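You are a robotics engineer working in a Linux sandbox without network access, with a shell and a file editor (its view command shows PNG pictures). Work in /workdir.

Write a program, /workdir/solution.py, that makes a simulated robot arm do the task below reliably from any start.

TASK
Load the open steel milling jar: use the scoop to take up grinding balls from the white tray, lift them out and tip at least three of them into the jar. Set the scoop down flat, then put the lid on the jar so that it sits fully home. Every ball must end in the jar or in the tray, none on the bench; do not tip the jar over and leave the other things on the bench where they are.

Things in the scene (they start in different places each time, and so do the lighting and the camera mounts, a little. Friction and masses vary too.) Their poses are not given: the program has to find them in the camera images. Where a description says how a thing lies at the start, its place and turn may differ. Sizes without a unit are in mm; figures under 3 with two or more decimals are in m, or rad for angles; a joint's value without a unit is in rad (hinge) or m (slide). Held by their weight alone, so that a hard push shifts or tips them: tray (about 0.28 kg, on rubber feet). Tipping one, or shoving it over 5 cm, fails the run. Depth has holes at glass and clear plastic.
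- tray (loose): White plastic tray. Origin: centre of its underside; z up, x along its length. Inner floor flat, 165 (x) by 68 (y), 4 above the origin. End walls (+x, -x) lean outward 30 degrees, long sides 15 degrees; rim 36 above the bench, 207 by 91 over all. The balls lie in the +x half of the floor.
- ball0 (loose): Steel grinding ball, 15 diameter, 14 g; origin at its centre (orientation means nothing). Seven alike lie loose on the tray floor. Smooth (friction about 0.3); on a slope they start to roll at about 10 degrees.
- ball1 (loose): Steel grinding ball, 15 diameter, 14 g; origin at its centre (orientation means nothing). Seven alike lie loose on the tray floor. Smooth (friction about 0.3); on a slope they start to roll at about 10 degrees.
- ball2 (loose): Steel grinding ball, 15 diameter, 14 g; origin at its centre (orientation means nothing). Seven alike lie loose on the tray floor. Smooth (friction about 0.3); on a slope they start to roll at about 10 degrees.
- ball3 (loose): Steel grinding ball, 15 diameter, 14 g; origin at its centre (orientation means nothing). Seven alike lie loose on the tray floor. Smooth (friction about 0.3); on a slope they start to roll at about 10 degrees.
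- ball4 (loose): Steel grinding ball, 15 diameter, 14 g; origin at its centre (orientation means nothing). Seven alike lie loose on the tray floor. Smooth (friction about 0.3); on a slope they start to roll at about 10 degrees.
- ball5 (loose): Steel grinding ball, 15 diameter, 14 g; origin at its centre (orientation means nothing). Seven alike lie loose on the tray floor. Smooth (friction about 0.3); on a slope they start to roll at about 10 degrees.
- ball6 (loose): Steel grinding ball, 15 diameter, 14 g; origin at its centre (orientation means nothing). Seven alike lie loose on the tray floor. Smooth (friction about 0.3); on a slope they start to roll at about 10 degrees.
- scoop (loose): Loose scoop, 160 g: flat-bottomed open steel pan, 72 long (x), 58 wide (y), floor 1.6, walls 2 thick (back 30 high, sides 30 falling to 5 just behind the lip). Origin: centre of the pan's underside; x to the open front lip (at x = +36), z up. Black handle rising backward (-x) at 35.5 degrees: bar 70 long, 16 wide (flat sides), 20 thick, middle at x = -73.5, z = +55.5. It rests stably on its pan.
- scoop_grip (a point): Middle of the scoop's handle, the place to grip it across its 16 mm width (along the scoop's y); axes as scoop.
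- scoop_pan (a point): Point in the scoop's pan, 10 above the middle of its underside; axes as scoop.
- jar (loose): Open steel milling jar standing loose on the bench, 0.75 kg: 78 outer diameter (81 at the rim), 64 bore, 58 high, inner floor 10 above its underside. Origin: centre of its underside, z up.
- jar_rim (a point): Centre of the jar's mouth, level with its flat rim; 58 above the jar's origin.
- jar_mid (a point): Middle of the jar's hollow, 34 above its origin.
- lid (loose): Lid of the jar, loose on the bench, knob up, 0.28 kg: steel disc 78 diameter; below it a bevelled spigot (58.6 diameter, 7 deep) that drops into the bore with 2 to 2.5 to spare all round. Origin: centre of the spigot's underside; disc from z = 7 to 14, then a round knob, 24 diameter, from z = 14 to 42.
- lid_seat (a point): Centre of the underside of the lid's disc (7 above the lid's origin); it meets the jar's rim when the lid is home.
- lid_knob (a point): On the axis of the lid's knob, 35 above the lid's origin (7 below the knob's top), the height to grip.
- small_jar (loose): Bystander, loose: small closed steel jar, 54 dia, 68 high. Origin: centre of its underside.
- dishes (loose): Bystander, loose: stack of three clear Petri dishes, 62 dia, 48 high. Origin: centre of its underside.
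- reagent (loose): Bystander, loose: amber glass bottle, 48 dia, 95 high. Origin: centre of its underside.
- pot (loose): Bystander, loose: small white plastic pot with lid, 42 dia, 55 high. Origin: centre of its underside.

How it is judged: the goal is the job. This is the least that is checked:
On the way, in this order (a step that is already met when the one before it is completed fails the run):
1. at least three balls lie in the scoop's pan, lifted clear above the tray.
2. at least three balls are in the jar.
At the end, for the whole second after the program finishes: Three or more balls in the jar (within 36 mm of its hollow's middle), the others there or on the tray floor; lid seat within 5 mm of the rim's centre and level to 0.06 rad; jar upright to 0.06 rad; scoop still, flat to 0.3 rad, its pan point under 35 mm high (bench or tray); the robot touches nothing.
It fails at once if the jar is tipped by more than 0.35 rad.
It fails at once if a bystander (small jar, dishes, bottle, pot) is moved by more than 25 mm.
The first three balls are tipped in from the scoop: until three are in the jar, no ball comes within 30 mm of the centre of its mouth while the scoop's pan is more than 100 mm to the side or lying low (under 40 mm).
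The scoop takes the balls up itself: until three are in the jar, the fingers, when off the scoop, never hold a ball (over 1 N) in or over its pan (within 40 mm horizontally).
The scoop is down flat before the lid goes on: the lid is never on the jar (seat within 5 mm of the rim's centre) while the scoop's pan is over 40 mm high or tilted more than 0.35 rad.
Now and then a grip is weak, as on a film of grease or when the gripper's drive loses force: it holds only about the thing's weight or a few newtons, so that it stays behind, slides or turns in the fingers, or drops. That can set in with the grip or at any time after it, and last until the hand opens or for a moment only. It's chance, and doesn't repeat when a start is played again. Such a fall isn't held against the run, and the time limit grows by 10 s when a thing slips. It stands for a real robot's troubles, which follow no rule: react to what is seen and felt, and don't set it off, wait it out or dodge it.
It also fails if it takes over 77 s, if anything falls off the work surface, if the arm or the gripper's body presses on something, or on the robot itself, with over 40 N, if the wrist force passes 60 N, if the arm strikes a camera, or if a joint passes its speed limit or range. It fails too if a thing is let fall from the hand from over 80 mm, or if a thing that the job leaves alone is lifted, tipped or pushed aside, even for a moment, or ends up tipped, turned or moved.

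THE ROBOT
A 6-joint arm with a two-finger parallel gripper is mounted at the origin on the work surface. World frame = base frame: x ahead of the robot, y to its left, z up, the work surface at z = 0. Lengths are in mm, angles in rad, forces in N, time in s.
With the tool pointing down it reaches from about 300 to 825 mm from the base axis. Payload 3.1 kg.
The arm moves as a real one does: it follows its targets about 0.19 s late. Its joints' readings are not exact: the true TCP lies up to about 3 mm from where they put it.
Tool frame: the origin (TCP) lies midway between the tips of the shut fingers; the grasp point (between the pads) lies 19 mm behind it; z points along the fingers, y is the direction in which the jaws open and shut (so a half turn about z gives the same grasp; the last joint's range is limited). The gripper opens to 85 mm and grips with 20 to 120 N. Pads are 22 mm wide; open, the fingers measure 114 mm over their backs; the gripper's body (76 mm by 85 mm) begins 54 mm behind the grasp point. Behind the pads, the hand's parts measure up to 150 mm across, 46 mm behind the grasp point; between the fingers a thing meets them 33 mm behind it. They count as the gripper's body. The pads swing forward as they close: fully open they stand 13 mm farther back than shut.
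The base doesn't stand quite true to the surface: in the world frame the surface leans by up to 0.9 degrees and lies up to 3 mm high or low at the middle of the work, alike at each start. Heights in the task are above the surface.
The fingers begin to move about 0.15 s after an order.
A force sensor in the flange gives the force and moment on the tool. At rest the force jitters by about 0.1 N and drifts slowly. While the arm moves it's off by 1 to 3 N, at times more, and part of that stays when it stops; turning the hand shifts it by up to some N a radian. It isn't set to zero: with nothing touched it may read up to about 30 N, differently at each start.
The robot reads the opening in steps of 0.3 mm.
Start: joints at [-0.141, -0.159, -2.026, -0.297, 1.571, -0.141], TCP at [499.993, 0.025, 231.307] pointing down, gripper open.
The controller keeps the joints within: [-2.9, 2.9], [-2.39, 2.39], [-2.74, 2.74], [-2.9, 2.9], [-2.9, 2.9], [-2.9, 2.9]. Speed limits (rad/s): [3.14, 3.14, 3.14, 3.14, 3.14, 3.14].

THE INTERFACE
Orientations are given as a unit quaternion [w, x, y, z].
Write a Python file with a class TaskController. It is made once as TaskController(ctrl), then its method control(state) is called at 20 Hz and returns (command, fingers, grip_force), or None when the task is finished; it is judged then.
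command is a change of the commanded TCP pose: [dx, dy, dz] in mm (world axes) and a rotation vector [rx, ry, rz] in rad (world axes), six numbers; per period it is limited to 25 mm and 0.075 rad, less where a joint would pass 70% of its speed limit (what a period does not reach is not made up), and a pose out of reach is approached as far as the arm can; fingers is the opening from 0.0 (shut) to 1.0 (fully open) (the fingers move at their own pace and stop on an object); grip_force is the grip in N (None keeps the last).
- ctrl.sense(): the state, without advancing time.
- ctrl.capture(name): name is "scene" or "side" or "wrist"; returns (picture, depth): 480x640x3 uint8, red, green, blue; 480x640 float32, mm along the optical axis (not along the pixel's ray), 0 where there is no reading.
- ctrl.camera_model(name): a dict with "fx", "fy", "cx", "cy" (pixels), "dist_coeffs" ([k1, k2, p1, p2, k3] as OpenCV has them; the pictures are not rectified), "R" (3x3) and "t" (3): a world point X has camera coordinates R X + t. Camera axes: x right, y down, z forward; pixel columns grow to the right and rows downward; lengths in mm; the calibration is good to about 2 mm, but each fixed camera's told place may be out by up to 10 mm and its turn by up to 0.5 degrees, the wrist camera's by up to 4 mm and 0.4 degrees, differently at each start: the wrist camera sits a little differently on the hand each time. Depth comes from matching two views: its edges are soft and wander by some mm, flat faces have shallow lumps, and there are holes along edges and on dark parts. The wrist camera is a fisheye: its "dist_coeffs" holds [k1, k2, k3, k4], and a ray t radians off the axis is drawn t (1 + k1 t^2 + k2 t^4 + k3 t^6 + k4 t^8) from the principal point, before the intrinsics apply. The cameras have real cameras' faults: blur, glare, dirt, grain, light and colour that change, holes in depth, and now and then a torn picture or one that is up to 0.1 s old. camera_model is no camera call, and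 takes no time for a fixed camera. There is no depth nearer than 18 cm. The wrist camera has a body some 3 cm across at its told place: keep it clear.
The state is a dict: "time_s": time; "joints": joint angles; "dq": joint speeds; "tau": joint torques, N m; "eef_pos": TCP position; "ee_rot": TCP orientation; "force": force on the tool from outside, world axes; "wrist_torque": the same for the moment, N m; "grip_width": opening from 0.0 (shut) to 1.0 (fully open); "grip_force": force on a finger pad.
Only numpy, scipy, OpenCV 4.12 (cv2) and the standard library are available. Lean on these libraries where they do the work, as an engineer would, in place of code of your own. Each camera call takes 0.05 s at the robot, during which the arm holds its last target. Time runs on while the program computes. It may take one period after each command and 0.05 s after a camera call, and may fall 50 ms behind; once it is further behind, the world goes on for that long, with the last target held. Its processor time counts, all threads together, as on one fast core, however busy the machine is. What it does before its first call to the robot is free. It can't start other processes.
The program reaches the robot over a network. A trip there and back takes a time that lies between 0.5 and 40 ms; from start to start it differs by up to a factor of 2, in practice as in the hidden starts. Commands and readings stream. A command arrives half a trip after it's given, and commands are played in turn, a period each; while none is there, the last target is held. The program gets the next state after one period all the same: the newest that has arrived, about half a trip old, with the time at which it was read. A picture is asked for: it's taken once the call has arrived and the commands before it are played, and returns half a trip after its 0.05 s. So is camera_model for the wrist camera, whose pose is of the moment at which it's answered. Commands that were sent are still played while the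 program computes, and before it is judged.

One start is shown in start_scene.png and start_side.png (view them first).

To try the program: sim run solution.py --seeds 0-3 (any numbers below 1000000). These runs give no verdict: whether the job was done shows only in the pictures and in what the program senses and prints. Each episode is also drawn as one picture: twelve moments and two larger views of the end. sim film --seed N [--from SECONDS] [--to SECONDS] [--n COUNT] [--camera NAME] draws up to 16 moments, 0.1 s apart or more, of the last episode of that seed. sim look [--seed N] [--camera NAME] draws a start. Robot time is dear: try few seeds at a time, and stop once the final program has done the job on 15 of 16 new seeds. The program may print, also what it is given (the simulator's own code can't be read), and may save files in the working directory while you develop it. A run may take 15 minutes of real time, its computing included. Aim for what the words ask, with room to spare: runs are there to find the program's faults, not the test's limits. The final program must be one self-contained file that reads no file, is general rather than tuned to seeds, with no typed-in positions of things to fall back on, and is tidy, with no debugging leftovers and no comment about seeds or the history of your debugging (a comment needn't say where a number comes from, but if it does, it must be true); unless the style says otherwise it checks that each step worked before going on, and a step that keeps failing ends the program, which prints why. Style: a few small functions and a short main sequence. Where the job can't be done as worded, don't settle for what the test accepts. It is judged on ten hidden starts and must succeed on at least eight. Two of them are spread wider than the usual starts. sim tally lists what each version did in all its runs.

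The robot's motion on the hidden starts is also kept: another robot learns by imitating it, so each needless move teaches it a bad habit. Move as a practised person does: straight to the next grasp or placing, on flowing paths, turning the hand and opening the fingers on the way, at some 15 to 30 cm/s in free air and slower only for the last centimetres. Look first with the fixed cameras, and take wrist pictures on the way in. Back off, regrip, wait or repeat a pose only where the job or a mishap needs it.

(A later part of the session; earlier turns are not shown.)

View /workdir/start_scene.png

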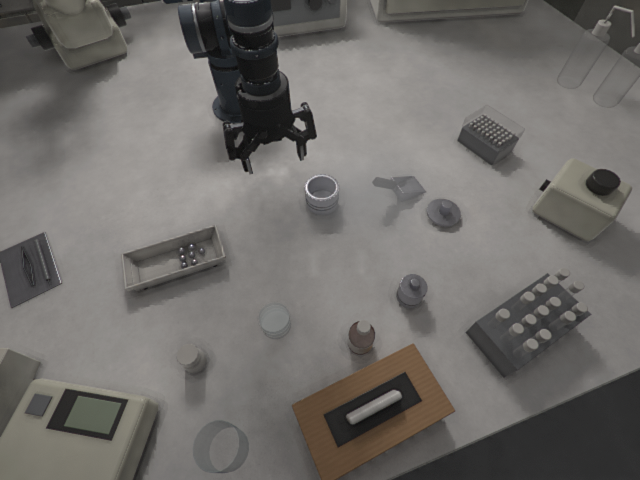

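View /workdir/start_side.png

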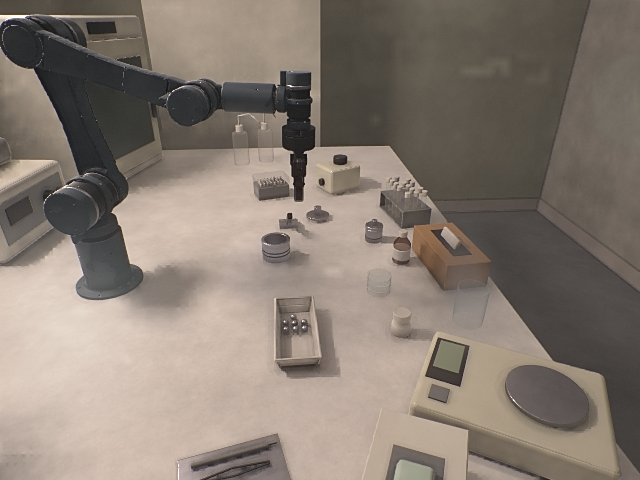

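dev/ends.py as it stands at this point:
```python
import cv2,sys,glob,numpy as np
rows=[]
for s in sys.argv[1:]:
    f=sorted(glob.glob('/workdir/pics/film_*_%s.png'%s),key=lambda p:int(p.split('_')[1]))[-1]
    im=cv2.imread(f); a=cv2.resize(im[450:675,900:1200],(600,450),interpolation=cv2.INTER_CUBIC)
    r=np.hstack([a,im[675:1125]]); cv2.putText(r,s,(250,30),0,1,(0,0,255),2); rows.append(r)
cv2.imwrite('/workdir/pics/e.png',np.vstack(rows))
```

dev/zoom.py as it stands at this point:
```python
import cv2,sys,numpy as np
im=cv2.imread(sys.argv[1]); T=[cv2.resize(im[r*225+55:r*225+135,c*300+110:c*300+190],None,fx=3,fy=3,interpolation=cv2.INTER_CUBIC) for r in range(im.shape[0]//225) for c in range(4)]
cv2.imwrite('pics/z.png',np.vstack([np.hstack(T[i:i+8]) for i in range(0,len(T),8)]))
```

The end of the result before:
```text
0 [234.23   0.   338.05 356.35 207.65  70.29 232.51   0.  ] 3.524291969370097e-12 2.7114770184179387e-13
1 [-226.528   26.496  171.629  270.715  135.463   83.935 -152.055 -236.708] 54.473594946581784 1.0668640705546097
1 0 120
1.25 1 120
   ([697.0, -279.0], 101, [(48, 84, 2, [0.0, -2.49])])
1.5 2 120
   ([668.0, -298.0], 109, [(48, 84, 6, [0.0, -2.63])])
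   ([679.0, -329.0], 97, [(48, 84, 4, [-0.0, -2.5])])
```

```bash
cd /workdir && md5sum solution.py; sim run solution.py --seeds 104-107; python3 dev/ends.py 104 105 106 107
```

View /workdir/pics/e.png

```text
1ccbaf85e055c007d45e59af72663387  solution.py
seed 104: ran (25.35 s, 0.23 s of it while the program computed)
  peaks (forces smoothed over 0.04 s; joint_speed as a share of its limit): {'wrist_N': 9.3, 'joint_speed': 0.36}
  printed:
    Done: 5 balls counted into the jar, lid home.
seed 105: ran (24.37 s, 0.14 s of it while the program computed)
  peaks (forces smoothed over 0.04 s; joint_speed as a share of its limit): {'wrist_N': 7.52, 'joint_speed': 0.35}
  printed:
    Done: 7 balls counted into the jar, lid home.
seed 106: ran (26.17 s, 0.25 s of it while the program computed)
  peaks (forces smoothed over 0.04 s; joint_speed as a share of its limit): {'wrist_N': 8.93, 'joint_speed': 0.35}
  printed:
    Done: 6 balls counted into the jar, lid home.
seed 107: ran (24.4 s, 0.28 s of it while the program computed)
  peaks (forces smoothed over 0.04 s; joint_speed as a share of its limit): {'wrist_N': 9.2, 'joint_speed': 0.3}
  printed:
    Done: 6 balls counted into the jar, lid home.
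seed 104 drawn, picture: /workdir/pics/film_70_104.png
seed 105 drawn, picture: /workdir/pics/film_70_105.png
seed 106 drawn, picture: /workdir/pics/film_70_106.png
seed 107 drawn, picture: /workdir/pics/film_70_107.png
4 run
```

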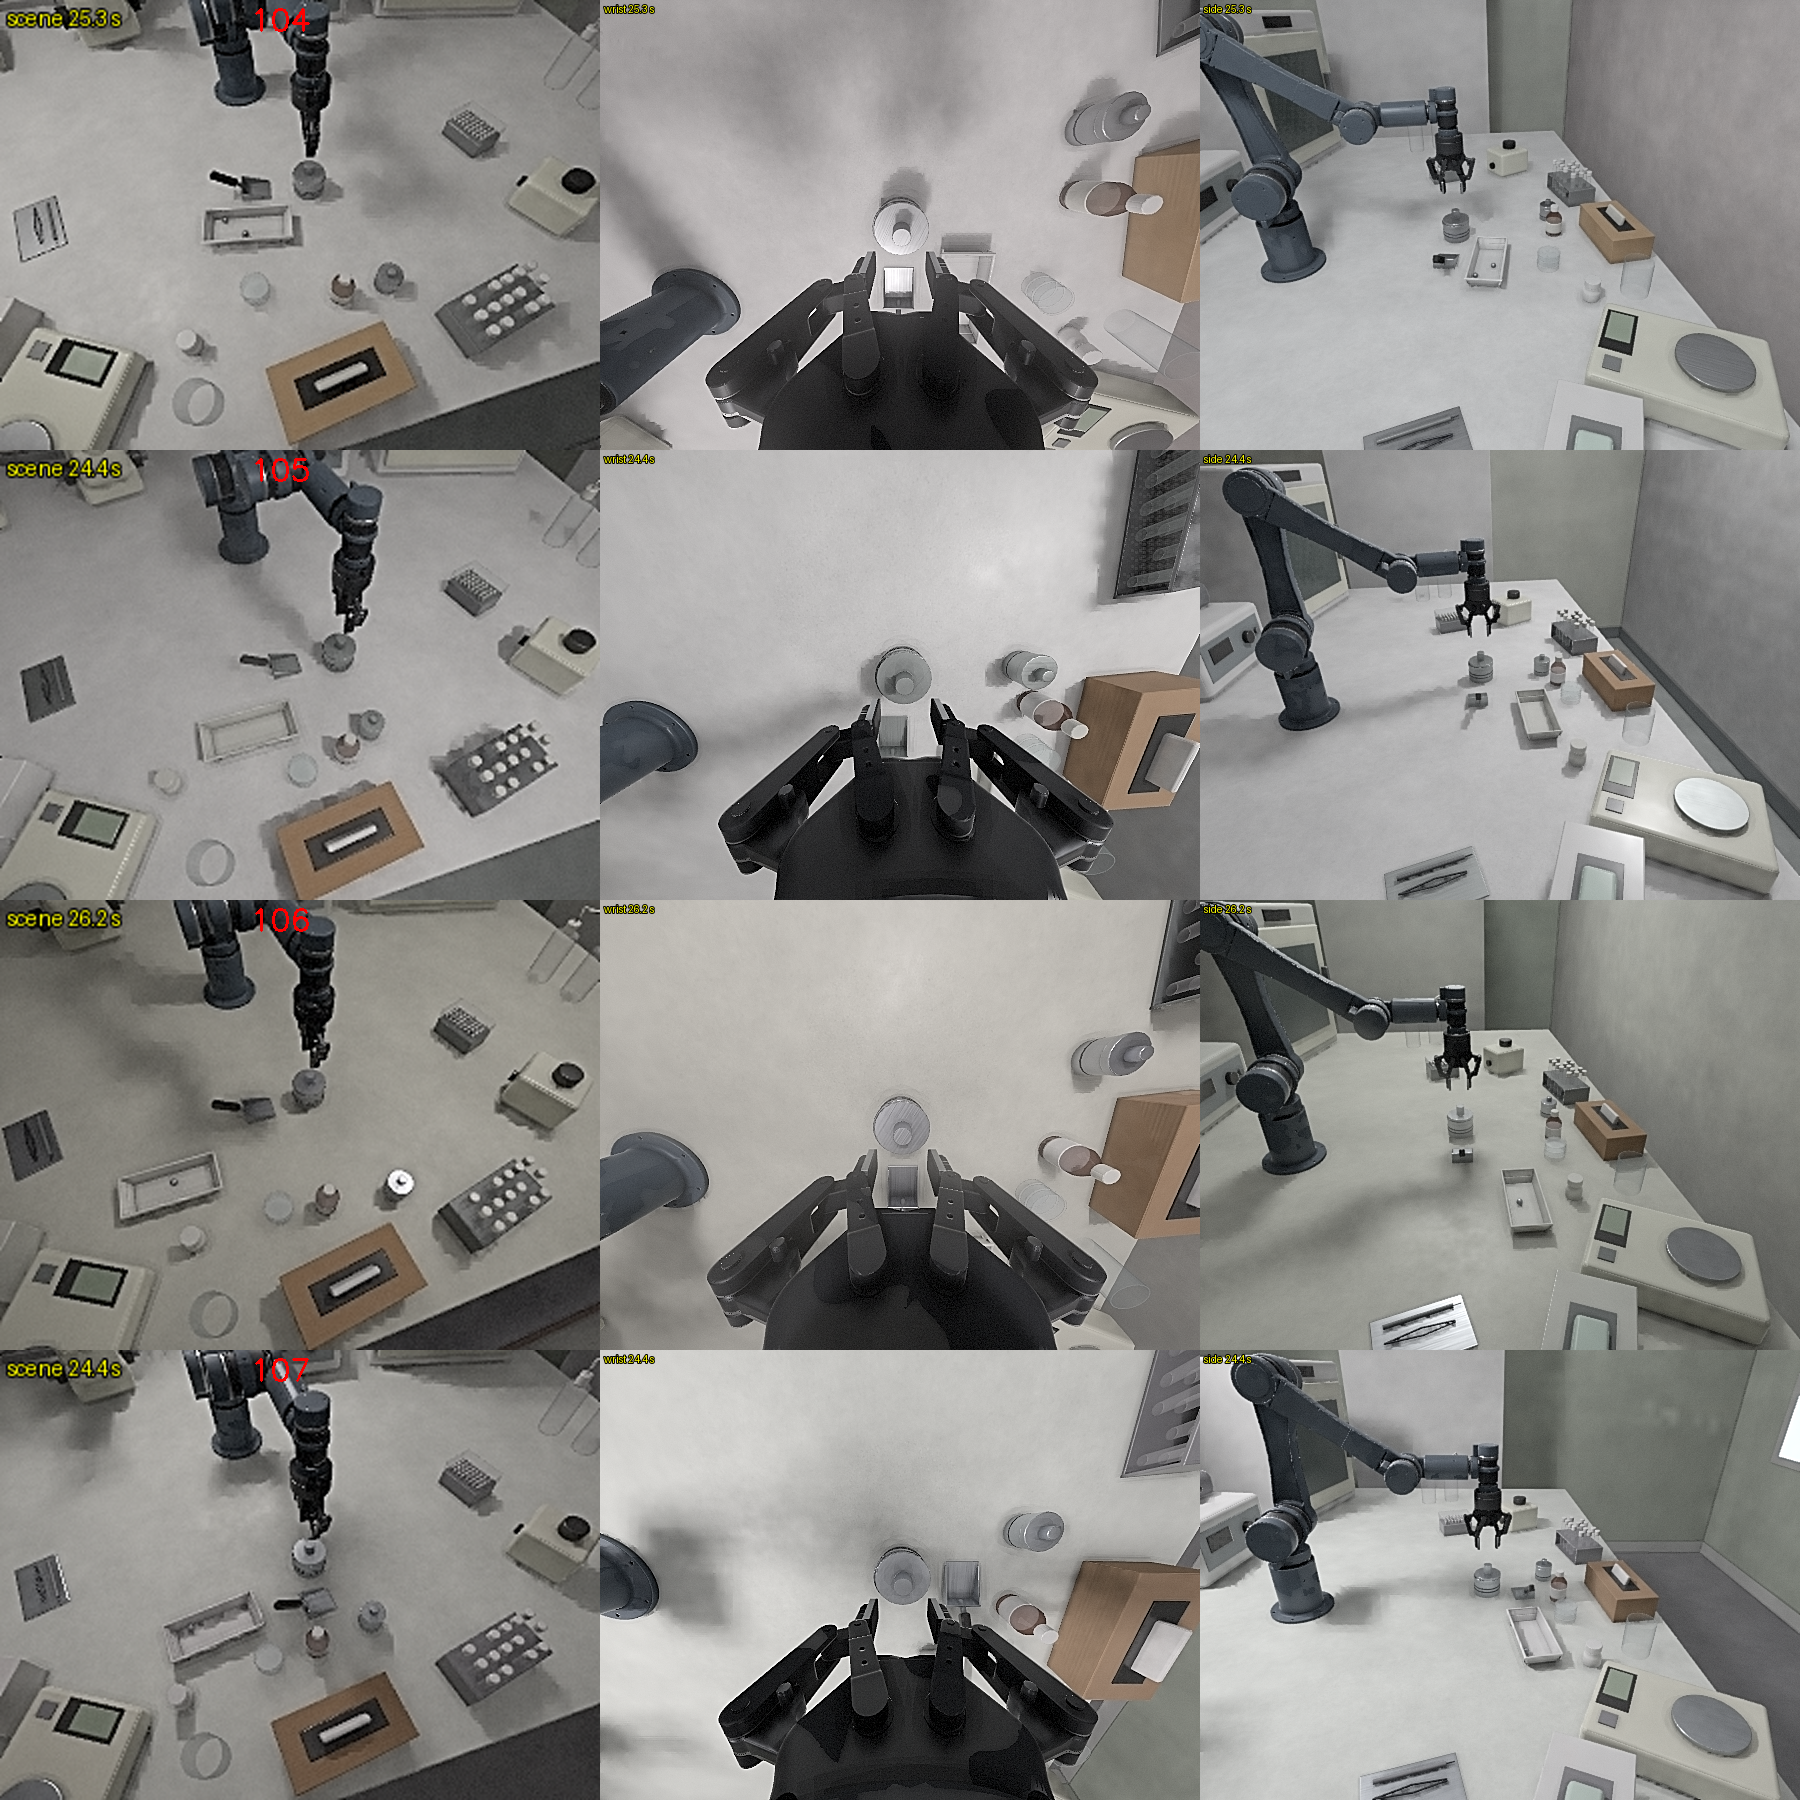

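```bash
cd /workdir && P=$(sim film --seed 107 --from 9.5 --to 14.75 --n 16 --camera wrist | grep -o '/workdir/pics/[^ ]*png'); python3 dev/zoom.py $P
```

View /workdir/pics/z.png

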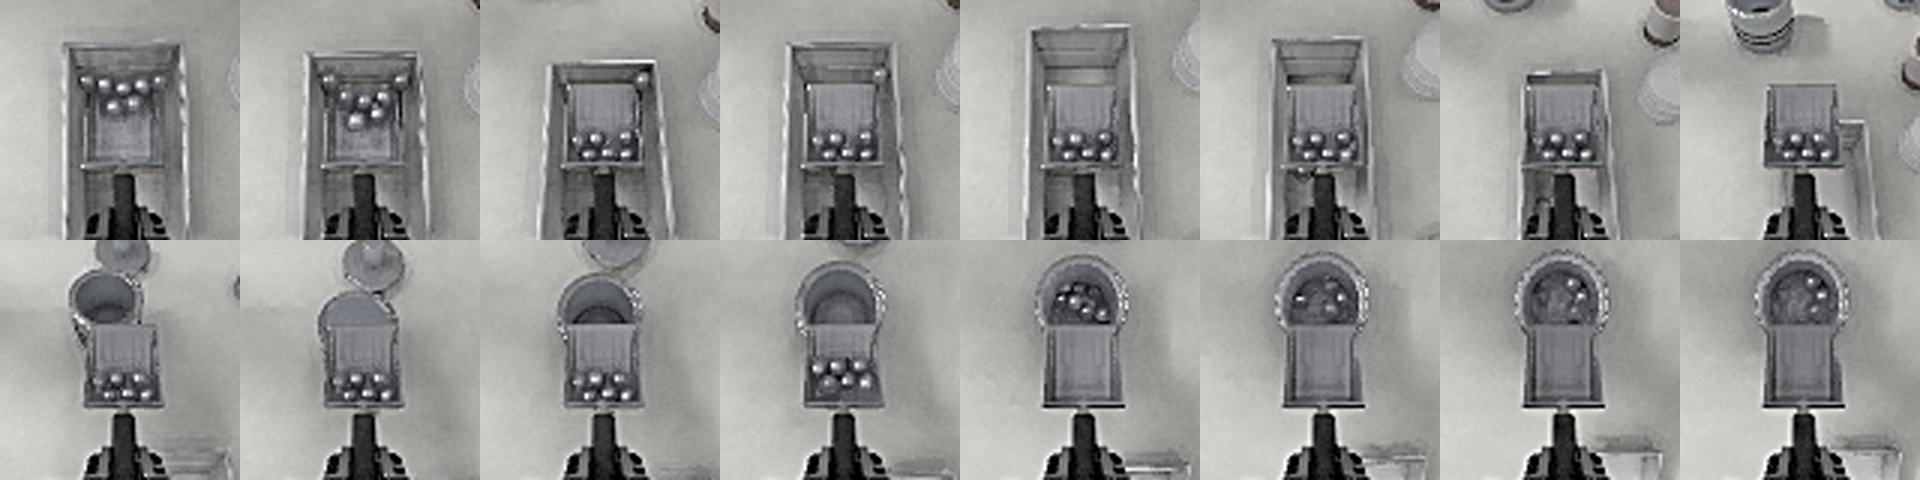

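```bash
cd /workdir && P=$(sim film --seed 107 --from 24 --to 24.1 --n 1 --camera scene | grep -o '/workdir/pics/[^ ]*png'); python3 - <<E
import cv2,numpy as np
a=cv2.imread('$P'); print(a.shape); h,w=a.shape[:2]
b=cv2.imread('pics/film_70_107.png')
sc=np.mean([b[450:675,i*300:i*300+300].astype(float) for i in range(4)]+[b[225:450,900:1200].astype(float)],0).astype(np.uint8)
cv2.imwrite('pics/z.png',np.hstack([cv2.resize(sc[110:170,75:145],(700,600),interpolation=cv2.INTER_CUBIC),cv2.resize(b[675+240:675+330,880:985],(700,600),interpolation=cv2.INTER_CUBIC)]))
E
sim run solution.py --seeds 108-111; python3 dev/ends.py 108 109 110 111
```

View /workdir/pics/z.png

View /workdir/pics/e.png

```text
(450, 1200, 3)
seed 108: ran (27.95 s, 0.23 s of it while the program computed)
  peaks (forces smoothed over 0.04 s; joint_speed as a share of its limit): {'wrist_N': 8.51, 'joint_speed': 0.34}
  printed:
    At 3.4 s the scoop slipped in the fingers.
    Done: 6 balls counted into the jar, lid home.
seed 109: ran (25.07 s, 0.25 s of it while the program computed)
  peaks (forces smoothed over 0.04 s; joint_speed as a share of its limit): {'wrist_N': 7.47, 'joint_speed': 0.28}
  printed:
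    Done: 6 balls counted into the jar, lid home.
seed 110: ran (24.67 s, 0.29 s of it while the program computed)
  peaks (forces smoothed over 0.04 s; joint_speed as a share of its limit): {'wrist_N': 6.57, 'joint_speed': 0.29}
  printed:
    Done: 6 balls counted into the jar, lid home.
seed 111: ran (25.92 s, 0.23 s of it while the program computed)
  peaks (forces smoothed over 0.04 s; joint_speed as a share of its limit): {'wrist_N': 8.97, 'joint_speed': 0.29}
  printed:
    Done: 6 balls counted into the jar, lid home.
seed 108 drawn, picture: /workdir/pics/film_74_108.png
seed 109 drawn, picture: /workdir/pics/film_74_109.png
seed 110 drawn, picture: /workdir/pics/film_74_110.png
seed 111 drawn, picture: /workdir/pics/film_74_111.png
4 run
```

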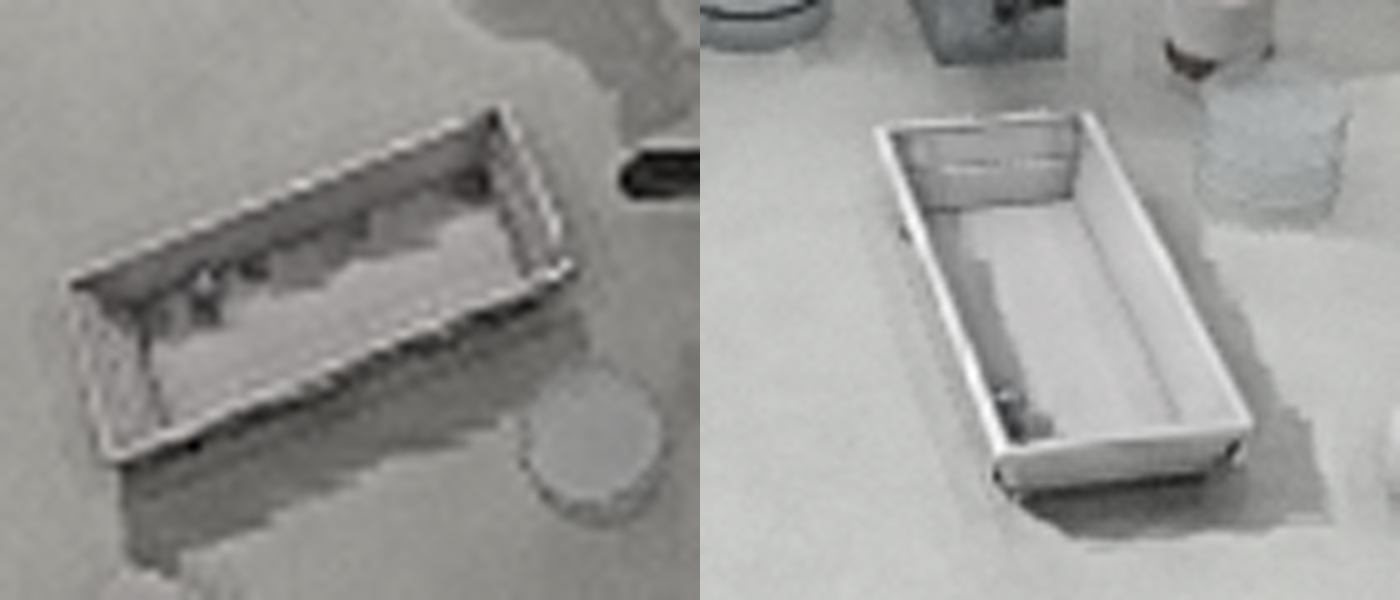

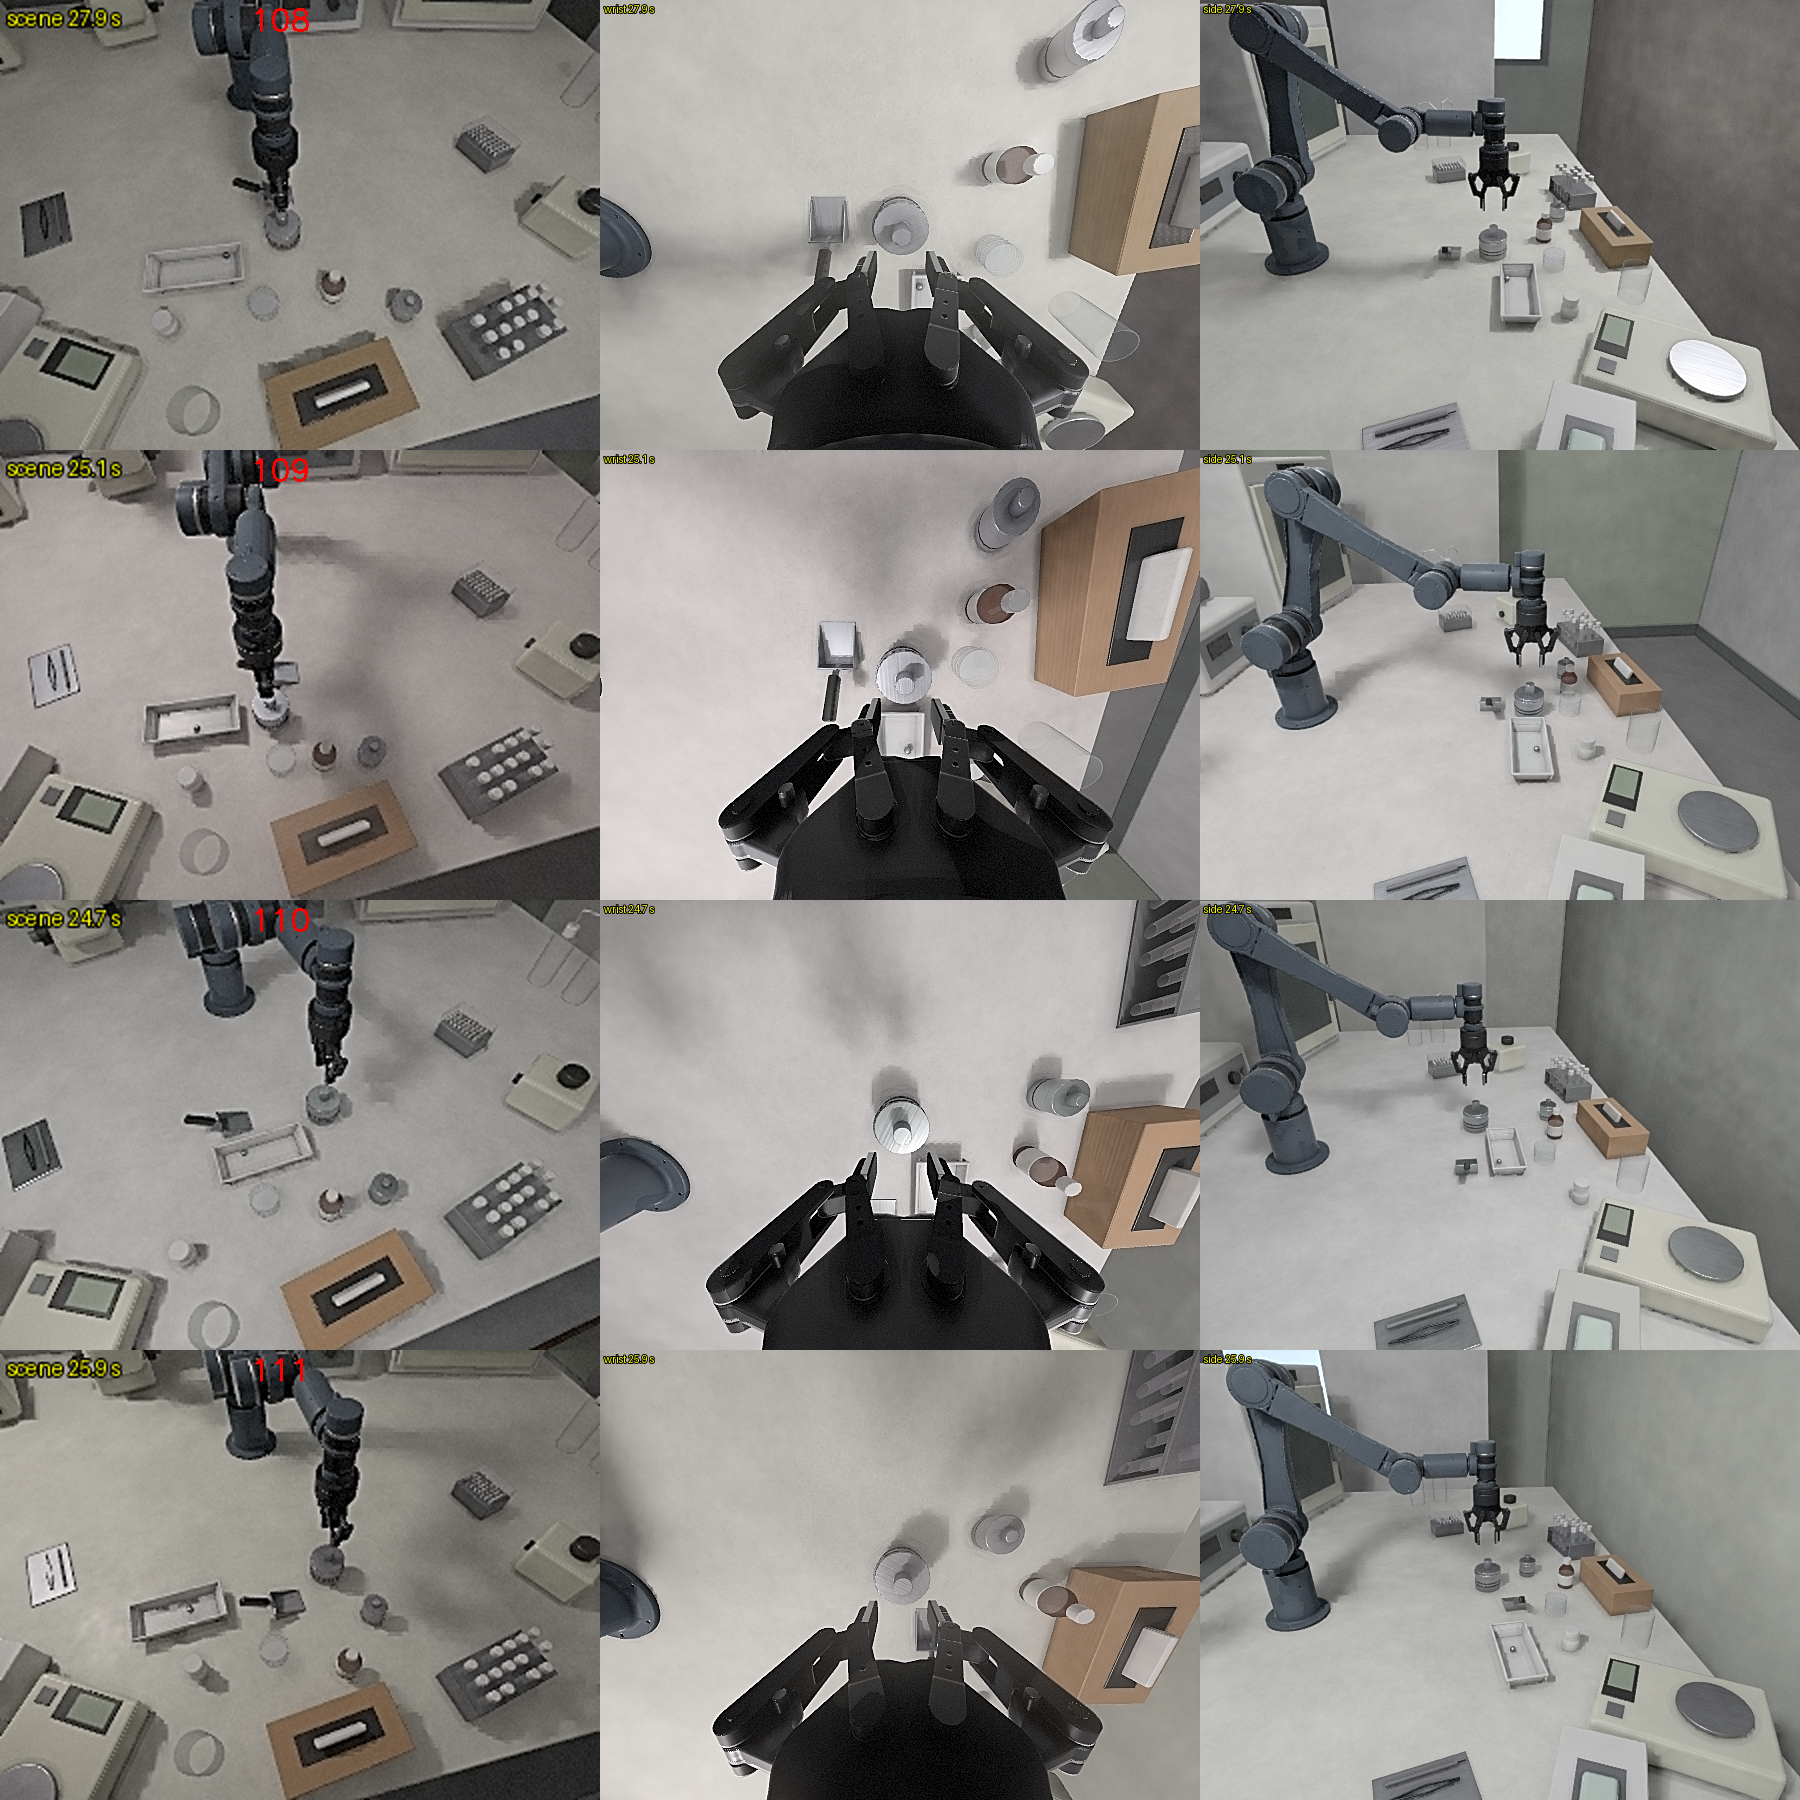

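```bash
cd /workdir && sim run solution.py --seeds 112-115; python3 dev/ends.py 112 113 114 115
```

View /workdir/pics/e.png

```text
seed 112: ran (25.08 s, 0.21 s of it while the program computed)
  peaks (forces smoothed over 0.04 s; joint_speed as a share of its limit): {'wrist_N': 7.82, 'joint_speed': 0.39}
  printed:
    Done: 5 balls counted into the jar, lid home.
seed 113: ran (25.33 s, 0.22 s of it while the program computed)
  peaks (forces smoothed over 0.04 s; joint_speed as a share of its limit): {'wrist_N': 8.63, 'joint_speed': 0.28}
  printed:
    Done: 6 balls counted into the jar, lid home.
seed 114: ran (24.63 s, 0.21 s of it while the program computed)
  peaks (forces smoothed over 0.04 s; joint_speed as a share of its limit): {'wrist_N': 10.78, 'joint_speed': 0.31}
  printed:
    Done: 6 balls counted into the jar, lid home.
seed 115: ran (24.36 s, 0.19 s of it while the program computed)
  peaks (forces smoothed over 0.04 s; joint_speed as a share of its limit): {'wrist_N': 7.48, 'joint_speed': 0.3}
  printed:
    Done: 5 balls counted into the jar, lid home.
seed 112 drawn, picture: /workdir/pics/film_78_112.png
seed 113 drawn, picture: /workdir/pics/film_78_113.png
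seed 114 drawn, picture: /workdir/pics/film_78_114.png
seed 115 drawn, picture: /workdir/pics/film_78_115.png
4 run
```

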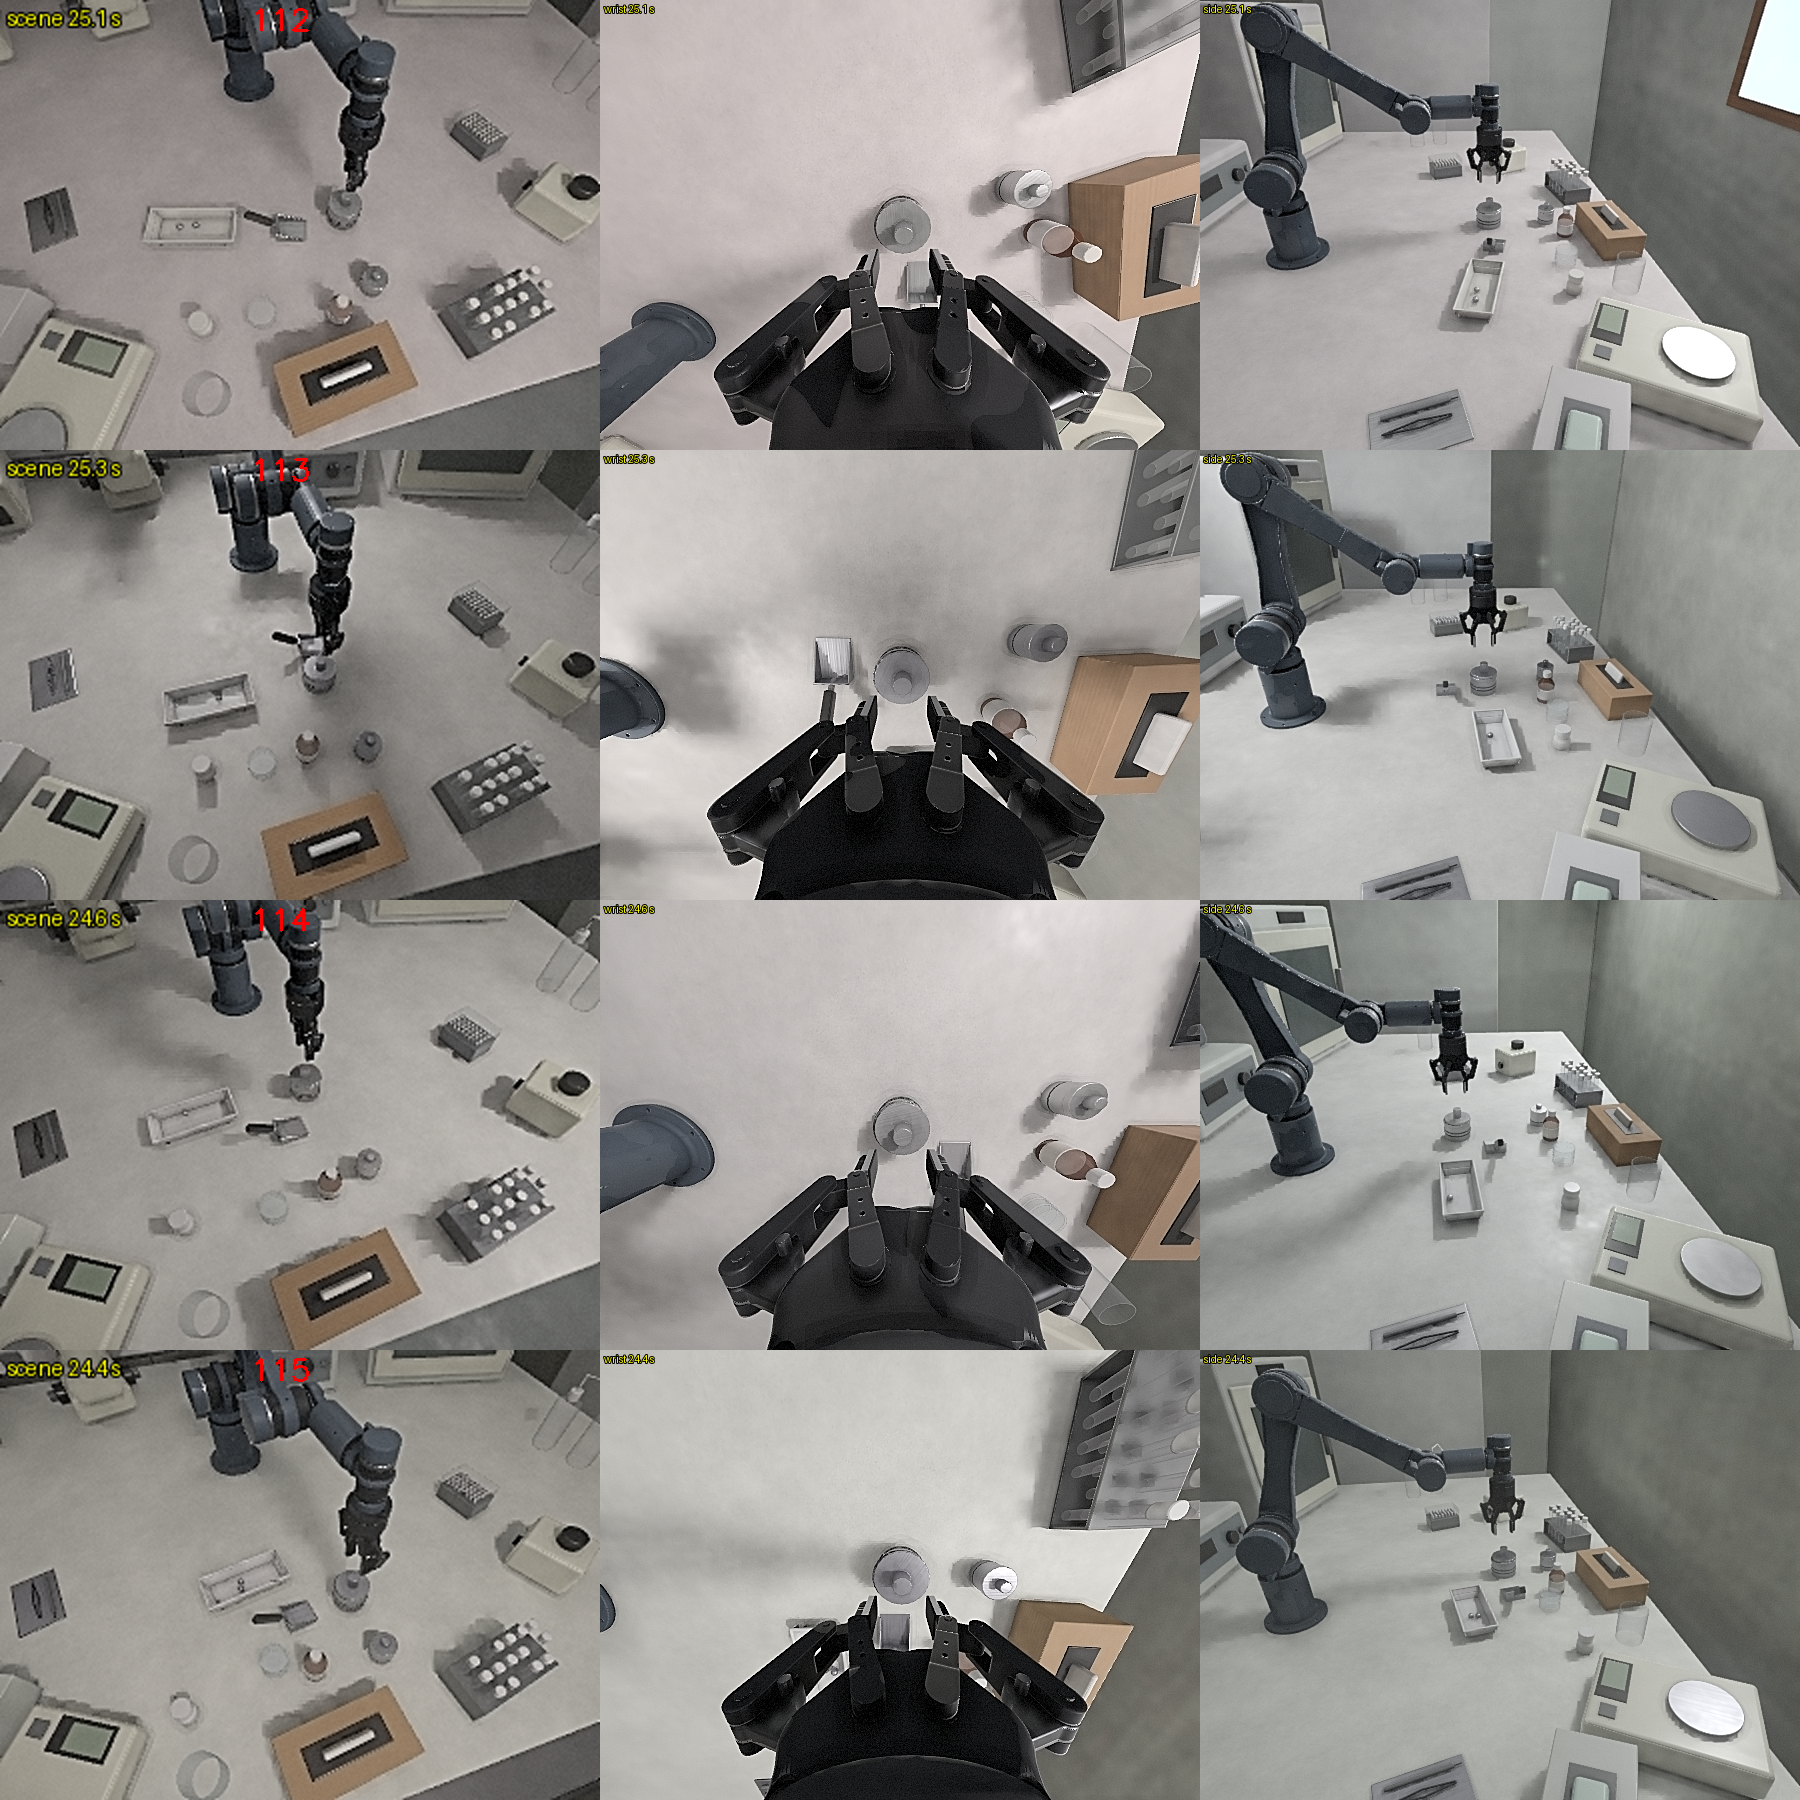

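```bash
cd /workdir && sim run solution.py --seeds 116-119; python3 dev/ends.py 116 117 118 119; sim tally | tail -6; md5sum solution.py
```

View /workdir/pics/e.png

```text
seed 116: ran (29.01 s, 0.23 s of it while the program computed)
  peaks (forces smoothed over 0.04 s; joint_speed as a share of its limit): {'wrist_N': 10.47, 'joint_speed': 0.35}
  printed:
    At 20.5 s the lid slipped in the fingers.
    Done: 6 balls counted into the jar, lid home.
seed 117: ran (24.46 s, 0.17 s of it while the program computed)
  peaks (forces smoothed over 0.04 s; joint_speed as a share of its limit): {'wrist_N': 7.33, 'joint_speed': 0.29}
  printed:
    Done: 5 balls counted into the jar, lid home.
seed 118: ran (25.84 s, 0.27 s of it while the program computed)
  peaks (forces smoothed over 0.04 s; joint_speed as a share of its limit): {'wrist_N': 9.25, 'joint_speed': 0.34}
  printed:
    Done: 5 balls counted into the jar, lid home.
seed 119: ran (25.17 s, 0.29 s of it while the program computed)
  peaks (forces smoothed over 0.04 s; joint_speed as a share of its limit): {'wrist_N': 9.4, 'joint_speed': 0.28}
  printed:
    Done: 6 balls counted into the jar, lid home.
seed 116 drawn, picture: /workdir/pics/film_82_116.png
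seed 117 drawn, picture: /workdir/pics/film_82_117.png
seed 118 drawn, picture: /workdir/pics/film_82_118.png
seed 119 drawn, picture: /workdir/pics/film_82_119.png
4 run
version 15, dev/run.py: 4 runs, on seeds 17,21-22,29; peak wrist force 14 N, highest fall 65 mm, largest shift of a thing to be left alone 0 mm
version 16, dev/run.py: 4 runs, on seeds 15,17,22,31; peak wrist force 9 N, highest fall 43 mm, largest shift of a thing to be left alone 0 mm
version 17, dev/run.py: 2 runs, on seeds 5,17; peak wrist force 12 N, highest fall 33 mm, largest shift of a thing to be left alone 0 mm
version 18, dev/run.py: 2 runs, on seeds 5,22; peak wrist force 18 N, highest fall 39 mm, largest shift of a thing to be left alone 0 mm
version 19, solution.py: 4 runs, on seeds 100-103; peak wrist force 10 N, highest fall 43 mm, largest shift of a thing to be left alone 0 mm
version 20, solution.py as it stands: 16 runs, on seeds 104-119; peak wrist force 11 N, highest fall 44 mm, largest shift of a thing to be left alone 0 mm
1ccbaf85e055c007d45e59af72663387  solution.py
```

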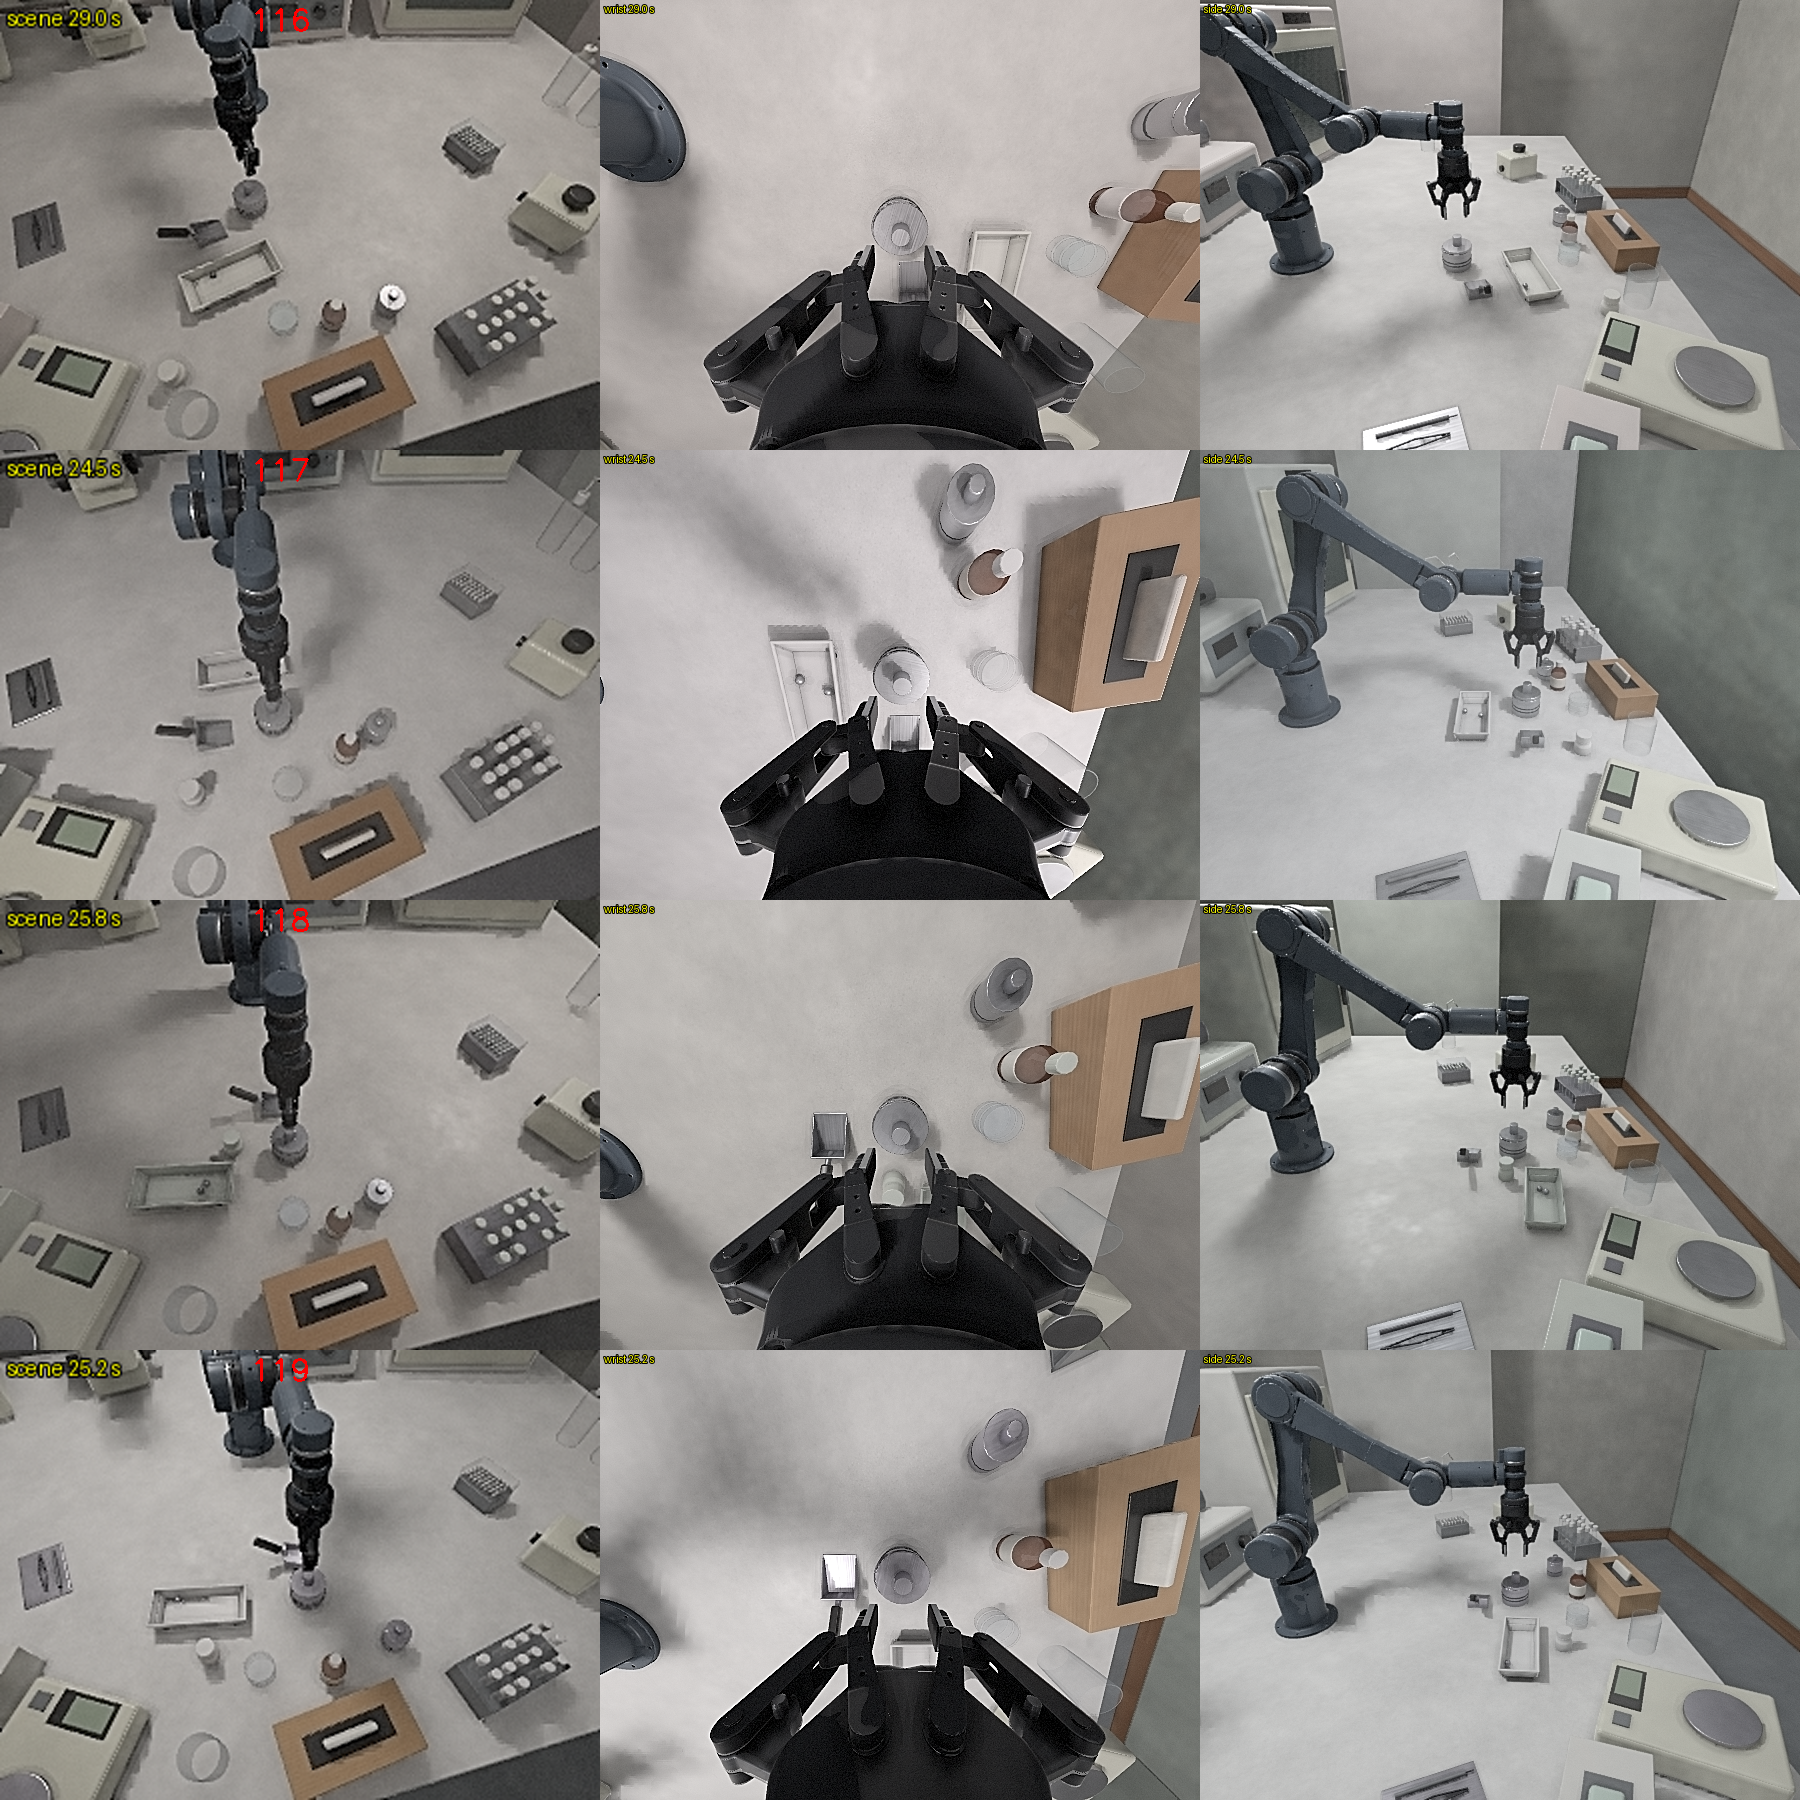

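```bash
cd /workdir && grep -n -i -E "seed|debug|todo|open\(|pickle|print\(" solution.py; wc -l solution.py; grep -n "^import\|^from" solution.py; md5sum solution.py
```

```text
516:                print(f"Done: {self.in_jar} balls counted into the jar, lid home.")
519:                print(f"At {self.robot.state['time_s']:.1f} s {mishap}.")
520:        print("Stopped: the mishaps above keep the job from being done.")
925 solution.py
6:from collections import deque
8:import cv2
9:import numpy as np
10:from scipy import fft, ndimage
11:from scipy.optimize import least_squares
12:from scipy.spatial.transform import Rotation
1ccbaf85e055c007d45e59af72663387  solution.py
```

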